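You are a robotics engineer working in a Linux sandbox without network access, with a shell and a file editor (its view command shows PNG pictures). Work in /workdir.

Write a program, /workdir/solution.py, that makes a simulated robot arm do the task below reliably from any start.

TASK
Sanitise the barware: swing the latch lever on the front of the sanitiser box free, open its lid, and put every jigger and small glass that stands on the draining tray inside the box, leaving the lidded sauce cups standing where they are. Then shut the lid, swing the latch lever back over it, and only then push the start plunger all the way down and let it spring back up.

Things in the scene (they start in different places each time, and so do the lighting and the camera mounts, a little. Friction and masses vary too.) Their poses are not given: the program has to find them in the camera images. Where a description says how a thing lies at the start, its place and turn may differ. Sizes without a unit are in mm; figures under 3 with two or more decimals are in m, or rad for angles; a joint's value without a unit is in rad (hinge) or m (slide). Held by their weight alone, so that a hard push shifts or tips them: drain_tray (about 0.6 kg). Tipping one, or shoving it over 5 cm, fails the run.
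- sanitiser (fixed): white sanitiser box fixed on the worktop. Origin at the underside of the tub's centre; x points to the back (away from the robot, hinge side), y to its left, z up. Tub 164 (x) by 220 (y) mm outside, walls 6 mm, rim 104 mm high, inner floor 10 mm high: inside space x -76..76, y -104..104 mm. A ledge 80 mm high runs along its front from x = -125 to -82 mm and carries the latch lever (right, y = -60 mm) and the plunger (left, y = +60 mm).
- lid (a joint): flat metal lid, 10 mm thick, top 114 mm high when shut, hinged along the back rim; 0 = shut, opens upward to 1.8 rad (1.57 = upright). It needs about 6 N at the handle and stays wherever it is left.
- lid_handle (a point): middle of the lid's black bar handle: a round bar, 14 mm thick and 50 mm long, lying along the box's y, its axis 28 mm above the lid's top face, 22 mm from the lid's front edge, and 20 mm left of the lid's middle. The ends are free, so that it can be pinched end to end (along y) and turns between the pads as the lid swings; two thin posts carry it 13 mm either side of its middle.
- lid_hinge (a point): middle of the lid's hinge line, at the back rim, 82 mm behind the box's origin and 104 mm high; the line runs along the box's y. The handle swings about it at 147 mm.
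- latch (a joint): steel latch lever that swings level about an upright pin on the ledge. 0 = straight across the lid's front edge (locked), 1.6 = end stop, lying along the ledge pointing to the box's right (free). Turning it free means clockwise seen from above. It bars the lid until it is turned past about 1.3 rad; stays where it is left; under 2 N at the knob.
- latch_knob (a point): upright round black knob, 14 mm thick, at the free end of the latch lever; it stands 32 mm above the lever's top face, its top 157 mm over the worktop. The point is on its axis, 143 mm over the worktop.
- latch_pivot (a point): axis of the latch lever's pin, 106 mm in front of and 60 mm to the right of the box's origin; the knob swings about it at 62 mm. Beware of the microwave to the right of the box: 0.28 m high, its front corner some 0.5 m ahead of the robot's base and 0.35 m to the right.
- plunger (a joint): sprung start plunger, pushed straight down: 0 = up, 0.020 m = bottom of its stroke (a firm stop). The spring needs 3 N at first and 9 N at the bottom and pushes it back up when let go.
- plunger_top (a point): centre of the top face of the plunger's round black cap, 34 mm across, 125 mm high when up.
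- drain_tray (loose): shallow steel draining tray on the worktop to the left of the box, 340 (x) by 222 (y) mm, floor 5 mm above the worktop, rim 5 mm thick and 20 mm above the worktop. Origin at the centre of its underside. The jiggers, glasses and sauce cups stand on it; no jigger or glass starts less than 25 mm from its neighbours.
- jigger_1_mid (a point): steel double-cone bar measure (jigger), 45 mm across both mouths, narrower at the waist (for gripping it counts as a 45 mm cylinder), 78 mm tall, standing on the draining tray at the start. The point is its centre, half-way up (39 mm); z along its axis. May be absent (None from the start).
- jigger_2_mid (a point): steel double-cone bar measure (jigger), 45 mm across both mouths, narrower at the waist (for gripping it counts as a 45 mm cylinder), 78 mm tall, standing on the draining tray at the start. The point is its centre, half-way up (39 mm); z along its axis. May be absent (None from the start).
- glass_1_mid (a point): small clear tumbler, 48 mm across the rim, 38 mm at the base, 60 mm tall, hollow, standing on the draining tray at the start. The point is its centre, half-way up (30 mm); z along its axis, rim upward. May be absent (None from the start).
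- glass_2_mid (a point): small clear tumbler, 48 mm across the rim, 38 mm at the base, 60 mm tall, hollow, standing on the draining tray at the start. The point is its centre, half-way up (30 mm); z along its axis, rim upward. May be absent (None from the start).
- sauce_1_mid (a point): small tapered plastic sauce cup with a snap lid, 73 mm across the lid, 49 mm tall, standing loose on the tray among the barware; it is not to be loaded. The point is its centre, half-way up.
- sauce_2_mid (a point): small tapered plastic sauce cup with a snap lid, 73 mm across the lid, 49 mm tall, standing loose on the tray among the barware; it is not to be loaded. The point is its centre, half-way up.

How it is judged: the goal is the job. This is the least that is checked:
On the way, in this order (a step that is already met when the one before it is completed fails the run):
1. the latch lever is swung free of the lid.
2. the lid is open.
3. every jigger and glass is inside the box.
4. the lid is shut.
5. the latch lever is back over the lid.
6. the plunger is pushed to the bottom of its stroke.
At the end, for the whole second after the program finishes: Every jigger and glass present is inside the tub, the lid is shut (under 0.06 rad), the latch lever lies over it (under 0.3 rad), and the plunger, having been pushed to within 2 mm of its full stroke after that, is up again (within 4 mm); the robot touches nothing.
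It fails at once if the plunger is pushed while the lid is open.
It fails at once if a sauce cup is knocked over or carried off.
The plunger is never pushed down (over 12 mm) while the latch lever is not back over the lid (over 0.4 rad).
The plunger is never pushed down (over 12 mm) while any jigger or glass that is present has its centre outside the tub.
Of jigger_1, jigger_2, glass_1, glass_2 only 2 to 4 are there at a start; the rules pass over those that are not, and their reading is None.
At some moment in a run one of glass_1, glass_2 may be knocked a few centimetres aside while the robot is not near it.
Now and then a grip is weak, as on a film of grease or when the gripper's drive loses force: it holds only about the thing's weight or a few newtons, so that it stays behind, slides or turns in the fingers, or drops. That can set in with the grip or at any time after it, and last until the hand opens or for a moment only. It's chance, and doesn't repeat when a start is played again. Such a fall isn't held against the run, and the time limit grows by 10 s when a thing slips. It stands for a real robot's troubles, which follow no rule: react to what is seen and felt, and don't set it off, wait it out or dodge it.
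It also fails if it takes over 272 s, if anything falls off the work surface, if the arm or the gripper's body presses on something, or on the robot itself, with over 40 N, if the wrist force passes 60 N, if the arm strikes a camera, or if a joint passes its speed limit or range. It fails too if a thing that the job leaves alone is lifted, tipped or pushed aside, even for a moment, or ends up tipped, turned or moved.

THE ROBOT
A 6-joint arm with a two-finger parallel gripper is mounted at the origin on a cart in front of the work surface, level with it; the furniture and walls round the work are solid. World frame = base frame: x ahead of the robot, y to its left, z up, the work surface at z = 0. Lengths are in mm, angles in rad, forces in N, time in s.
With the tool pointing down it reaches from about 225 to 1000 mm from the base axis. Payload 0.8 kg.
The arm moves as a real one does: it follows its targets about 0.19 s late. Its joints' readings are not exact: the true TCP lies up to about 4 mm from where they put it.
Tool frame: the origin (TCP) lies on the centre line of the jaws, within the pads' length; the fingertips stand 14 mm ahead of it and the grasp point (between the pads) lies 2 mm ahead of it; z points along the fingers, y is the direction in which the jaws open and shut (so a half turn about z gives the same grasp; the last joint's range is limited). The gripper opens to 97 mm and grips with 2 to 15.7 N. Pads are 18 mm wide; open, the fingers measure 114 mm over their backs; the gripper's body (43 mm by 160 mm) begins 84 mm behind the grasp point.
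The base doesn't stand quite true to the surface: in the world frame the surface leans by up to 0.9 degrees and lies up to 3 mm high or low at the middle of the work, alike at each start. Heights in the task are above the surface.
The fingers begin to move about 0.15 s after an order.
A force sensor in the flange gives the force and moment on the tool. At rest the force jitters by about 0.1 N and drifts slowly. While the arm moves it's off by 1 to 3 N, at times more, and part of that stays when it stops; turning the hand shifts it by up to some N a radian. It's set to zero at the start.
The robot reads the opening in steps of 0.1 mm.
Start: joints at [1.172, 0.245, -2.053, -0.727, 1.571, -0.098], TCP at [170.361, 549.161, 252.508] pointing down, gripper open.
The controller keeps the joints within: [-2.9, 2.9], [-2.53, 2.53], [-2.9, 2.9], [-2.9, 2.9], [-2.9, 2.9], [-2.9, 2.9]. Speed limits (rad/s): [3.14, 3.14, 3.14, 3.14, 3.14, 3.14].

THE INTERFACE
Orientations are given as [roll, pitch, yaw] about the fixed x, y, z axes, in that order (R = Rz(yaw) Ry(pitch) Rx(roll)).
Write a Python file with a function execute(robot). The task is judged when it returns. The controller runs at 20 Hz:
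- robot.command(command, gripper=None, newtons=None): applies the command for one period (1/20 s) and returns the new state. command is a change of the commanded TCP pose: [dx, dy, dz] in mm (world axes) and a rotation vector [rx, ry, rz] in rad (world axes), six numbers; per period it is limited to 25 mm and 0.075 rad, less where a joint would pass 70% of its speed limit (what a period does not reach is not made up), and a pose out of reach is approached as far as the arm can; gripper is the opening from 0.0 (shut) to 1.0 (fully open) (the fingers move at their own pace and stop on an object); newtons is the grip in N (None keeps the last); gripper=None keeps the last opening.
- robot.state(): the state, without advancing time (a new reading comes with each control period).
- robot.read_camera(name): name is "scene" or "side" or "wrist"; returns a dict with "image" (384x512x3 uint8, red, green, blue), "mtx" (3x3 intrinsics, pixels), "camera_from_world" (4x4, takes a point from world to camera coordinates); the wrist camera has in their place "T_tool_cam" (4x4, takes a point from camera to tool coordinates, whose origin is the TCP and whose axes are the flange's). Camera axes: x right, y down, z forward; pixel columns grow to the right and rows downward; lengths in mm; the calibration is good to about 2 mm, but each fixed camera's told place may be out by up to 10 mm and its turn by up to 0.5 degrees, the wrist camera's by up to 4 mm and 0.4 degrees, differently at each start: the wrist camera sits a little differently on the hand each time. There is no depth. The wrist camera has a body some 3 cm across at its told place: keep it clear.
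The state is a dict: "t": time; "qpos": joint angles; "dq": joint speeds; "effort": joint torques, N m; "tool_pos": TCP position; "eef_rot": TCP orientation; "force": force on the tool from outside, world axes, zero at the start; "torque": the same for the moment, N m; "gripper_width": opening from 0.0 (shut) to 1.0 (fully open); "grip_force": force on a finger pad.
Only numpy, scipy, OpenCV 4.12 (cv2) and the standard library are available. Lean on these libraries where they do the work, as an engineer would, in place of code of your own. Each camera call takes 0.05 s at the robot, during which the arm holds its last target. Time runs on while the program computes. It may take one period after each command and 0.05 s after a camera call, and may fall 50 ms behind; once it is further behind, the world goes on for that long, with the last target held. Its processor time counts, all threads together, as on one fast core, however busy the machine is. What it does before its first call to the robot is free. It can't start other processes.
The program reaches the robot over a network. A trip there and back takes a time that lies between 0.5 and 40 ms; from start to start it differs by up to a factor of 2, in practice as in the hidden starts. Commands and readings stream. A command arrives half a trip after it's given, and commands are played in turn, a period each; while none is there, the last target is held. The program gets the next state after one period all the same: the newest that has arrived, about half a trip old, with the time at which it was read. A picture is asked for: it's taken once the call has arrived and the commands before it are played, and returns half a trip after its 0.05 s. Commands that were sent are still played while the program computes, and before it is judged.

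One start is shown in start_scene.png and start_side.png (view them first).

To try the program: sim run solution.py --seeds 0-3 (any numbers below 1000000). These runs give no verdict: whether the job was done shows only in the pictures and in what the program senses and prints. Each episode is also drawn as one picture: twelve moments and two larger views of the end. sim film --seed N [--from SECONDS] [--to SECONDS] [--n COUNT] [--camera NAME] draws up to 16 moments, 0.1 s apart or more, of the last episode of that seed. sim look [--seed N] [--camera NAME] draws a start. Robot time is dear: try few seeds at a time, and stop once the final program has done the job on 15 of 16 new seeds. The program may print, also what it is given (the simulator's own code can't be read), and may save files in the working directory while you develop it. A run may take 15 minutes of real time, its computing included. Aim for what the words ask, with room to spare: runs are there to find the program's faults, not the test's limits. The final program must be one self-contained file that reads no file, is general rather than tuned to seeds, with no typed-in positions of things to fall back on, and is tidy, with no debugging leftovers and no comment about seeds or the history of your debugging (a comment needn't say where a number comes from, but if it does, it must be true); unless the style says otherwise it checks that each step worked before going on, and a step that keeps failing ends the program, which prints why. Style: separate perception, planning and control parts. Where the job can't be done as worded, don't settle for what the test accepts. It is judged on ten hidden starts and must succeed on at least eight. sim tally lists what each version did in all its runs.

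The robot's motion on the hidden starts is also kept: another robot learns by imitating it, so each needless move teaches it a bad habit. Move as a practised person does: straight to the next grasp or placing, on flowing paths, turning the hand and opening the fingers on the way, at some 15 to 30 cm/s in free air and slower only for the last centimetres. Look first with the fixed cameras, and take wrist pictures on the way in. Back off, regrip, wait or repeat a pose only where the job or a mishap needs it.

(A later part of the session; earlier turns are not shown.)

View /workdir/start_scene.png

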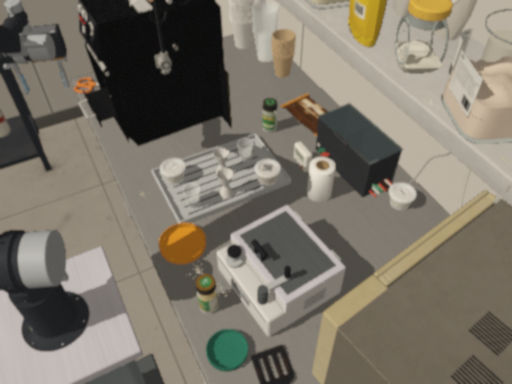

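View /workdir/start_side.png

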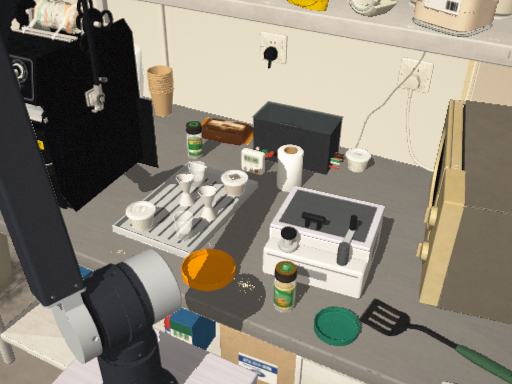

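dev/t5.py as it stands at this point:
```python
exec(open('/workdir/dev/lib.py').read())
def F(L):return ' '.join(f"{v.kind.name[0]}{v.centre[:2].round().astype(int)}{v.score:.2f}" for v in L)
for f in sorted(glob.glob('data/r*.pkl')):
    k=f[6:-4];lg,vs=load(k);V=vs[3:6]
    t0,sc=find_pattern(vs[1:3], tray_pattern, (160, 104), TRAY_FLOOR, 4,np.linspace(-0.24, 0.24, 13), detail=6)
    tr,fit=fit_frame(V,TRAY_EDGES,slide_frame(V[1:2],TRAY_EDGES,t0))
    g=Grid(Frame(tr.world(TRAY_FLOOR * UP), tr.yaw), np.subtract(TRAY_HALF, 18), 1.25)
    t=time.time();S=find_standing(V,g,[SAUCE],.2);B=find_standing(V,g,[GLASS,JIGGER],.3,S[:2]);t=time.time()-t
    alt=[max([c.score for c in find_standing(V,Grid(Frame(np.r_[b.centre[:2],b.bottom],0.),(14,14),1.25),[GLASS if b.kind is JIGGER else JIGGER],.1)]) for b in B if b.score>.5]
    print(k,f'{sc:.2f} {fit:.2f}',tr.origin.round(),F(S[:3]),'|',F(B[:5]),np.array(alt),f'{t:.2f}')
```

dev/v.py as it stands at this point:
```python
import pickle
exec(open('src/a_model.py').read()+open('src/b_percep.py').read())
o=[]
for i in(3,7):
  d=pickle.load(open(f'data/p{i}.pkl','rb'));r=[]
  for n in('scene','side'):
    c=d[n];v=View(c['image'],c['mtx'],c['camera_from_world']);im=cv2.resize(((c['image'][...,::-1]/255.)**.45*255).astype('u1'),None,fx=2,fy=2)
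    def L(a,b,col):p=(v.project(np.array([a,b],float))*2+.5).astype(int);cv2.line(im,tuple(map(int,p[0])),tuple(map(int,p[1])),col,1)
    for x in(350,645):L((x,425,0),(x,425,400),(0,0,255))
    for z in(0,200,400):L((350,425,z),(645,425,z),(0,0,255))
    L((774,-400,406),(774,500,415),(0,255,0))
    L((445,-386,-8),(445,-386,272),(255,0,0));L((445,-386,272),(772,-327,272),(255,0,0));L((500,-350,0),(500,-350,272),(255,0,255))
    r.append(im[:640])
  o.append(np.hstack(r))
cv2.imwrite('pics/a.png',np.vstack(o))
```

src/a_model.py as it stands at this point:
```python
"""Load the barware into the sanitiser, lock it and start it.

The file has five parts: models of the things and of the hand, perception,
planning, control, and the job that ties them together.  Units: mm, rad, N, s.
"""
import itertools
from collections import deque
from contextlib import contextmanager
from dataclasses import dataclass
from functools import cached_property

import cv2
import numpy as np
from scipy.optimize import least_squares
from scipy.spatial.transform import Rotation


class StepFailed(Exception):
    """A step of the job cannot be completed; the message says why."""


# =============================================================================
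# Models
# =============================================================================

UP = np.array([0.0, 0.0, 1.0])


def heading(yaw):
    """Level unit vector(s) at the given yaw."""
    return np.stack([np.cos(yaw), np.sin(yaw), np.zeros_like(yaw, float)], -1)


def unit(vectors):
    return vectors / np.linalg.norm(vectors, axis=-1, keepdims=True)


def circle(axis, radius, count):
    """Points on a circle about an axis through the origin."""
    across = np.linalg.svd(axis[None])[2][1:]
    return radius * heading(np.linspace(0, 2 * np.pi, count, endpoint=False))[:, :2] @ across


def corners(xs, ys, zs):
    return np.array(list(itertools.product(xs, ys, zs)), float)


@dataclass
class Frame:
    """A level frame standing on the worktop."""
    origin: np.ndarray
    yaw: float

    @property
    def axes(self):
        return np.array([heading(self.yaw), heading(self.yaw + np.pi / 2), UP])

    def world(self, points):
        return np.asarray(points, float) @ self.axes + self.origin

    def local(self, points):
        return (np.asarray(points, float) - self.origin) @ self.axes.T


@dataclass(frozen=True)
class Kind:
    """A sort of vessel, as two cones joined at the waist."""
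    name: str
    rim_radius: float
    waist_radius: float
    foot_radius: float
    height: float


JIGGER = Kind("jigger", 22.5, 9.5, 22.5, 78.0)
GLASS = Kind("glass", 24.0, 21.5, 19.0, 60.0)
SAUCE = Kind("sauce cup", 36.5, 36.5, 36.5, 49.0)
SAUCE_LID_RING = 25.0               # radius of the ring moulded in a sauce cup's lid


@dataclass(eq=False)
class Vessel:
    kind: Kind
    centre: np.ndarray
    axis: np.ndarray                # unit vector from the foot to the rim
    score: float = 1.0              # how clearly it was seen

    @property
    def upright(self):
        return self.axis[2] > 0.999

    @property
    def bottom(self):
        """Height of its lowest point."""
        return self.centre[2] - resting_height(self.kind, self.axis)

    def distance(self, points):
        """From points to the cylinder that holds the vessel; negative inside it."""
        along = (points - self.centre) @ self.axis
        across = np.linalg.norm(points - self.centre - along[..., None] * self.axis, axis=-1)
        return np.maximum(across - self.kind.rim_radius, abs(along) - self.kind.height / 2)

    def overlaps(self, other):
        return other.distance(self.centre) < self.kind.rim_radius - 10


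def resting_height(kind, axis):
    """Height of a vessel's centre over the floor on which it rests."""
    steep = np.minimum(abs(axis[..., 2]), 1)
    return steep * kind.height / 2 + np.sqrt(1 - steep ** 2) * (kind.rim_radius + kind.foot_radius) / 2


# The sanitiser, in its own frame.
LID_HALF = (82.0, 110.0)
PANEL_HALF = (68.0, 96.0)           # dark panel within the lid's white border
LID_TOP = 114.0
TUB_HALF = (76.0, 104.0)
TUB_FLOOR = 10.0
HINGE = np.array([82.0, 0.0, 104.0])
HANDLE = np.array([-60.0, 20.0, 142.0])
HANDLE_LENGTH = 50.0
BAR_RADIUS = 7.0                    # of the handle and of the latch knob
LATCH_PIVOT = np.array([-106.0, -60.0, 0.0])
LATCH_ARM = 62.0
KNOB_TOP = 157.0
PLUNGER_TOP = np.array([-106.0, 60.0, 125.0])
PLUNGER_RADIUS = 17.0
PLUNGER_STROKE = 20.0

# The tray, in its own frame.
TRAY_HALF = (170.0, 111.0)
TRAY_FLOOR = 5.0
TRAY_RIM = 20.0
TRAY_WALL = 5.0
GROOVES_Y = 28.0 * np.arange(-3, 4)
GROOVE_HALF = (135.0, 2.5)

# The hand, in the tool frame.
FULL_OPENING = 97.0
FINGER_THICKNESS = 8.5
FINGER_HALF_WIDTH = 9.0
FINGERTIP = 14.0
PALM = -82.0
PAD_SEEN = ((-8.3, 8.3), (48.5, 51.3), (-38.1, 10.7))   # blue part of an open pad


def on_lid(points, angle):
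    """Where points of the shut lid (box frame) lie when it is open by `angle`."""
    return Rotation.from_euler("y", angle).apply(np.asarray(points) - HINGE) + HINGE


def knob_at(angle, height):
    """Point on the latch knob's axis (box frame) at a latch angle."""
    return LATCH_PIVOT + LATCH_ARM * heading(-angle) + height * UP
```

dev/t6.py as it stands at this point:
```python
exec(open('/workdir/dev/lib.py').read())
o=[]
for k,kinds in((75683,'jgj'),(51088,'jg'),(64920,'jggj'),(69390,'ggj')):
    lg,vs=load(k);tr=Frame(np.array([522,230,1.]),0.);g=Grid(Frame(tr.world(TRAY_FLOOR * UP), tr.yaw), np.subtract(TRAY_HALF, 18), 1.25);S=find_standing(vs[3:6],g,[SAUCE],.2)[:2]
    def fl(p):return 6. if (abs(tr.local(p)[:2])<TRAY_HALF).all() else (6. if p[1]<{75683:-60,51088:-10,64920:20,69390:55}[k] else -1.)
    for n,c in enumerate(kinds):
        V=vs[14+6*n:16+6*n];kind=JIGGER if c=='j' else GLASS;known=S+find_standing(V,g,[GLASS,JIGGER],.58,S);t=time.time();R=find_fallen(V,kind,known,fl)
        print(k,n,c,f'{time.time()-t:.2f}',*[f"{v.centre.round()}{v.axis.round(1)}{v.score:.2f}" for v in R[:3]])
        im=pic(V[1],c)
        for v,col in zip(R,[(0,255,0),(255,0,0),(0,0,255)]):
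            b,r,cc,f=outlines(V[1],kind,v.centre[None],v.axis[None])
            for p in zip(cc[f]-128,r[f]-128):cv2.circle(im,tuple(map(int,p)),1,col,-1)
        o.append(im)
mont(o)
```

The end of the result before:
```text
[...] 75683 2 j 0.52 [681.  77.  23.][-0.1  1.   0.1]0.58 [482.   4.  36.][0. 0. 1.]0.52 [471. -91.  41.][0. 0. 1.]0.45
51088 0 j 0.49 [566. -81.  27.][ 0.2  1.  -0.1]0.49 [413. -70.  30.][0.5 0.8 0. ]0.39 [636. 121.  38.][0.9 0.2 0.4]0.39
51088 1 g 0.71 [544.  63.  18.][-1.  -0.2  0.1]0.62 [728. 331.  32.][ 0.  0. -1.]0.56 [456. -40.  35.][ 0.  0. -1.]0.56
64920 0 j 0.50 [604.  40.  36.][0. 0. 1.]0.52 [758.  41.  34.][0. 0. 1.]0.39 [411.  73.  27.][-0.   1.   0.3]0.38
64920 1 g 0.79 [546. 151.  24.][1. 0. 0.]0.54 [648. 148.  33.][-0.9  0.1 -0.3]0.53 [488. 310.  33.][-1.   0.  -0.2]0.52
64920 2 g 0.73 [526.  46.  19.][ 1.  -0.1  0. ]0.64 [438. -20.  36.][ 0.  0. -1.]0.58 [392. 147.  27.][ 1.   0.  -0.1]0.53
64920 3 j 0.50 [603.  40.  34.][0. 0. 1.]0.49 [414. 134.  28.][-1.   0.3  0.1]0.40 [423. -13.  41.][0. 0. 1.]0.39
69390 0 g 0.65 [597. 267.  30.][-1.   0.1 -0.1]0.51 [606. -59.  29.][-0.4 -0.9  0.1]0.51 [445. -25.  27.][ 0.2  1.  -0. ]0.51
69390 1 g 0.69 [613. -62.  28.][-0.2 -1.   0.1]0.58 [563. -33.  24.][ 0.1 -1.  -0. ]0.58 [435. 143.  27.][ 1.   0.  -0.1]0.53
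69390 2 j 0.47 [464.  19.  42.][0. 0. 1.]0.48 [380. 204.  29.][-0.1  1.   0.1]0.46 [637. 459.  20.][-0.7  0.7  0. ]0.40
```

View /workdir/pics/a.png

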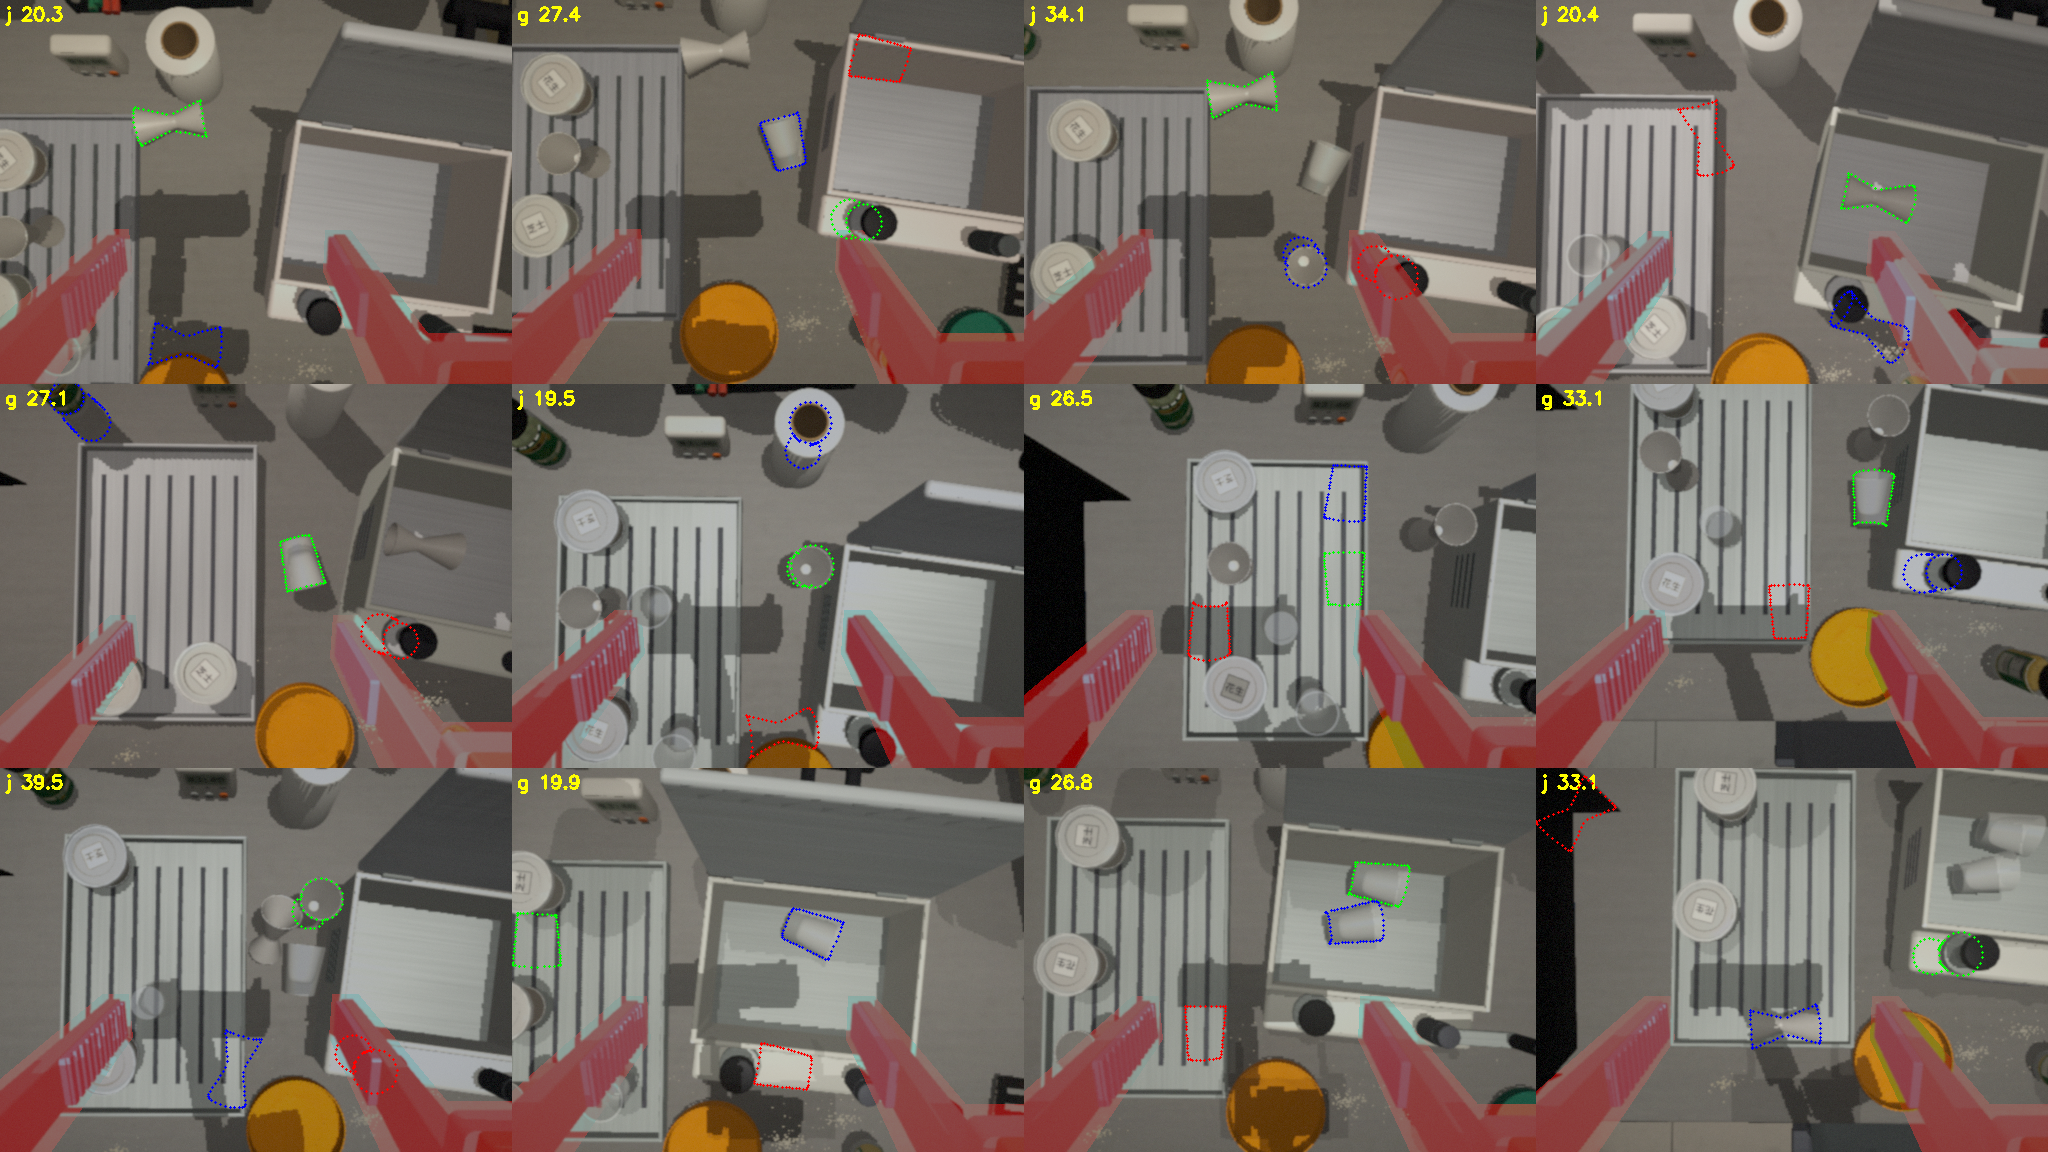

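```bash
cd /workdir; python3 - <<'E'
s=open('src/b_percep.py').read()
s=s.replace('''        if kind is SAUCE:
            score = np.sqrt(score * ring_scores(views, grid, SAUCE_LID_RING, kind.height))
''','')
s=s.replace('''def outlines(''','''def mute_fixtures(view, box, lid_angle, tray):
    """Blank out the sanitiser's ledge and lid, and play down the straight edges of tub
    and tray, so that none of them is taken for a vessel's outline."""
    view.hide(box.world(corners((-125, -82), (-110, 110), (0, 80))))
    view.hide(box.world(PLUNGER_TOP + corners((-19, 19), (-19, 19), (-45, 0))))
    view.hide(box.world(on_lid(corners((-82, 82), (-110, 110), (104, 114)), lid_angle)))
    lines = [(box, corners((-x, x), (-y, y), (TUB_FLOOR, 104))) for x, y in (TUB_HALF, LID_HALF)]
    lines += [(tray, corners((-x, x), (-y, y), (TRAY_FLOOR, TRAY_RIM)))
              for x, y in (TRAY_HALF, np.subtract(TRAY_HALF, TRAY_WALL))]
    lines += [(tray, corners((-1, 1), (-1, 1), [1]) * [*GROOVE_HALF, TRAY_FLOOR] + [0, y, 0]) for y in GROOVES_Y]
    ceiling = np.ones_like(view.edges)
    for frame, points in lines:
        for a, b in itertools.combinations(points, 2):
            if np.count_nonzero(a - b) == 1:
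                first, last = np.round(view.project(frame.world([a, b]))).astype(int) + 2 * TILE
                for near in edge_bin(last - first) + np.arange(-2, 3):
                    cv2.line(ceiling[near % EDGE_BINS], first.tolist(), last.tolist(), 0.2, 7)
    np.minimum(view.edges, ceiling, out=view.edges)


def edge_bin(tangents):
    return np.round(np.arctan2(-tangents[..., 0], tangents[..., 1]) * EDGE_BINS / np.pi).astype(int) % EDGE_BINS


def outlines(''')
s=s.replace('''    du, dv = np.moveaxis(view.project(points + tangents @ basis) - pixels, -1, 0)
    bins = np.round(np.arctan2(-du, dv) * EDGE_BINS / np.pi).astype(int) % EDGE_BINS
''','''    bins = edge_bin(view.project(points + tangents @ basis) - pixels)
''')
s=s.replace('''    flags &= ~covered | (abs(behind) < 1)
''','''    faint = (kind is GLASS) & (abs(axes[:, 2:]) == 1)       # the lower end of a standing glass
    flags &= ~(covered | faint) | (abs(behind) < 1)
''')
s=s.replace("[UP, -UP], lying])","[UP, -UP], lying, leaning])").replace("    axes = np.vstack([[UP]","    leaning = unit(heading(np.arange(0, 2 * np.pi, np.pi / 6)) + 1.3 * UP)\n    axes = np.vstack([[UP]").replace("standing, upturned or lying anywhere","in any attitude, anywhere")
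i=s.index("        shown = in_sight = 0");j=s.index("        pose = np.r_[centres[sc")
s=s[:i]+"        scores = outline_scores(views, vessel.kind, centres, axes)\n"+s[j:]
s=s.replace('''def fit_vessel(''','''def outline_scores(views, kind, centres, axes):
    """How much of a vessel's outline shows in each pose; little sight scores low."""
    shown = in_sight = 0
    for view in views:
        bins, rows, columns, flags = outlines(view, kind, centres, axes)
        shown = shown + (view.edges[bins, rows, columns] * flags).sum(1) / flags.sum(1)
        in_sight = in_sight + (view.in_sight[rows, columns] * flags).sum(1) / flags.sum(1)
    return shown / np.maximum(in_sight, 0.35 + 0.45 * len(views))


def fit_vessel(''')
i=s.index("def find_fallen");j=s.index("def track(")
s=s[:i]+'''def find_fallen(views, earlier, kind, known, floor_at):
    """Poses in which a vessel of this kind, other than the known ones, is seen; best
    first.  Outlines that the `earlier` views show as well are marked down as clutter."""
    fits = []
    for view in views:
        for rough in distinct(sweep_for_vessel(view, kind, floor_at), known)[:6]:
            tip = 0.0 if abs(rough.axis[2]) == 1 else 0.1
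            fit = fit_vessel(views, rough, [2.5, 2.5, 3, tip, tip, 1.5 * tip], floor_at)
            fit.score -= max(outline_scores(earlier, kind, fit.centre[None], fit.axis[None])[0] - 0.15, 0)
            fits.append(fit)
    return distinct(fits, known)


'''+s[j:]
open('src/b_percep.py','w').write(s)
s=open('src/a_model.py').read()
s=s.replace("SAUCE_LID_RING = 25.0               # radius of the ring moulded in a sauce cup's lid\n","")
open('src/a_model.py','w').write(s)
s=open('dev/t6.py').read()
s=s.replace("    for n,c in","    B={75683:(571.3,-165.7,-.147),51088:(554,-117,-.205),64920:(530,-87,-.139),69390:(560.4,-49.5,-.107)}[k];box=Frame(np.array([*B[:2],-5]),B[2])\n    for v in vs[3:7]:mute_fixtures(v,box,0,tr)\n    for n,c in").replace("R=find_fallen(V,kind","[mute_fixtures(v,box,1.6,tr) for v in V];R=find_fallen(V,vs[3:7],kind")
open('dev/t6.py','w').write(s)
E
python3 dev/t5.py; python3 dev/t6.py
```

View /workdir/pics/a.png

```text
51088 0.42 0.72 [524. 227.  -0.] s[418 174]0.70 s[408 282]0.68 s[638 280]0.33 | j[596 231]0.68 g[503 243]0.63 g[469 209]0.36 j[551 229]0.32 g[463 256]0.31 [0.54 0.56] 0.12
62573 0.42 0.77 [522. 230.   2.] s[656 283]0.76 s[642 183]0.70 s[408 163]0.38 | j[419 242]0.77 j[537 203]0.74 g[422 167]0.71 g[511 285]0.71 [0.56 0.57 0.56 0.53] 0.12
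63371 0.42 0.77 [521. 230.   1.] s[618 189]0.68 s[543 266]0.66 s[633 291]0.41 | g[407 164]0.83 j[632 289]0.83 g[426 253]0.80 j[504 172]0.76 j[598 274]0.36 [0.58 0.64 0.55 0.55] 0.12
64920 0.44 0.75 [522. 231.   2.] s[656 289]0.74 s[429 276]0.55 s[557 287]0.36 | j[648 156]0.77 j[561 280]0.74 g[402 187]0.73 g[489 206]0.69 j[453 184]0.33 [0.7  0.53 0.51 0.53] 0.12
66106 0.61 0.71 [521. 231.   1.] s[391 278]0.62 s[511 293]0.60 s[617 174]0.41 | j[510 206]0.77 j[591 245]0.75 g[423 190]0.65 g[627 170]0.63 j[581 184]0.36 [0.53 0.59 0.48 0.52] 0.12
66179 0.56 0.71 [521. 232.   3.] s[391 286]0.76 s[643 287]0.73 s[636 177]0.34 | g[641 167]0.77 g[553 212]0.74 j[438 166]0.73 j[476 255]0.72 j[602 183]0.33 [0.6  0.54 0.45 0.58] 0.12
68258 0.40 0.69 [519. 232.   3.] s[625 193]0.64 s[512 188]0.55 s[397 290]0.40 | j[413 283]0.75 j[488 271]0.72 g[399 175]0.65 g[444 254]0.34 g[447 299]0.32 [0.72 0.54 0.48] 0.12
68862 0.49 0.74 [521. 231.   1.] s[414 197]0.66 s[612 178]0.60 s[577 274]0.35 | j[504 223]0.79 g[588 273]0.70 j[534 254]0.31 j[403 299]0.31 [0.52 0.5 ] 0.12
69390 0.57 0.75 [523. 229.   2.] s[659 272]0.75 s[512 290]0.63 s[405 167]0.41 | g[629 167]0.81 j[423 263]0.75 g[420 173]0.72 g[455 300]0.38 j[466 252]0.30 [0.64 0.54 0.44] 0.12
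75683 0.61 0.80 [521. 232.   3.] s[630 259]0.78 s[470 276]0.70 s[406 178]0.36 | j[629 165]0.80 g[420 186]0.76 j[546 232]0.75 g[402 303]0.37 j[407 147]0.33 [0.49 0.58 0.5 ] 0.12
75683 0 j 0.69 [681.  76.  24.][-0.2  1.   0.1]0.53 [767.  61.  50.][-0.4 -0.2  0.9]0.45 [ 638. -393.   51.][-0.   0.5  0.9]0.37
75683 1 g 0.90 [571.  -6.  23.][0.9 0.2 0.2]0.58 [ 409. -378.   40.][0.3 0.5 0.8]0.49 [ 394. -317.   27.][-0.2 -1.  -0.1]0.45
75683 2 j 0.63 [680.  76.  24.][-0.1  1.   0. ]0.53 [482.   4.  35.][0. 0. 1.]0.52 [580. -18.  26.][-0.9  0.4  0.1]0.40
51088 0 j 0.81 [566. -81.  27.][ 0.2  1.  -0.1]0.49 [778.  38.  42.][-0.5  0.3  0.8]0.42 [769.  81.  49.][-0.3 -0.5  0.8]0.41
51088 1 g 1.15 [544.  63.  18.][-1.  -0.2  0.1]0.62 [ 394. -238.   44.][0.4 0.6 0.7]0.43 [370. -16.  40.][ 0.5 -0.   0.8]0.42
64920 0 j 0.61 [744. 344.  43.][-0.3 -0.4  0.9]0.47 [772.  55.  43.][-0.4 -0.3  0.8]0.47 [604.  39.  41.][0. 0. 1.]0.45
64920 1 g 0.81 [755. 358.  42.][0.2 0.1 1. ]0.68 [604.  38.  37.][0. 0. 1.]0.66 [491. 226.  32.][ 0.  0. -1.]0.50
64920 2 g 0.89 [608.  39.  37.][0. 0. 1.]0.58 [ 344. -233.   46.][0.  0.6 0.8]0.50 [526.  44.  19.][ 1.  -0.1  0. ]0.48
64920 3 j 0.71 [571.  90.  42.][ 0.5 -0.2  0.8]0.46 [602.  42.  46.][0. 0. 1.]0.46 [738. 344.  40.][-0.4 -0.4  0.8]0.43
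69390 0 g 0.76 [ 682. -333.   24.][-1.  -0.2  0. ]0.49 [767. 154.  33.][-0.5 -0.3  0.8]0.48 [605. -59.  27.][-0.4 -0.9  0.1]0.47
69390 1 g 0.83 [563. -33.  24.][ 0.1 -1.  -0. ]0.58 [ 397. -297.   39.][0.4 0.3 0.9]0.50 [ 364. -113.   38.][ 0.  0. -1.]0.46
69390 2 j 0.90 [316.   4.  32.][-0.9  0.4 -0. ]0.36 [603. -40.  51.][-0.4  0.2  0.9]0.36 [335.  29.  58.][0.6 0.3 0.8]0.35
```

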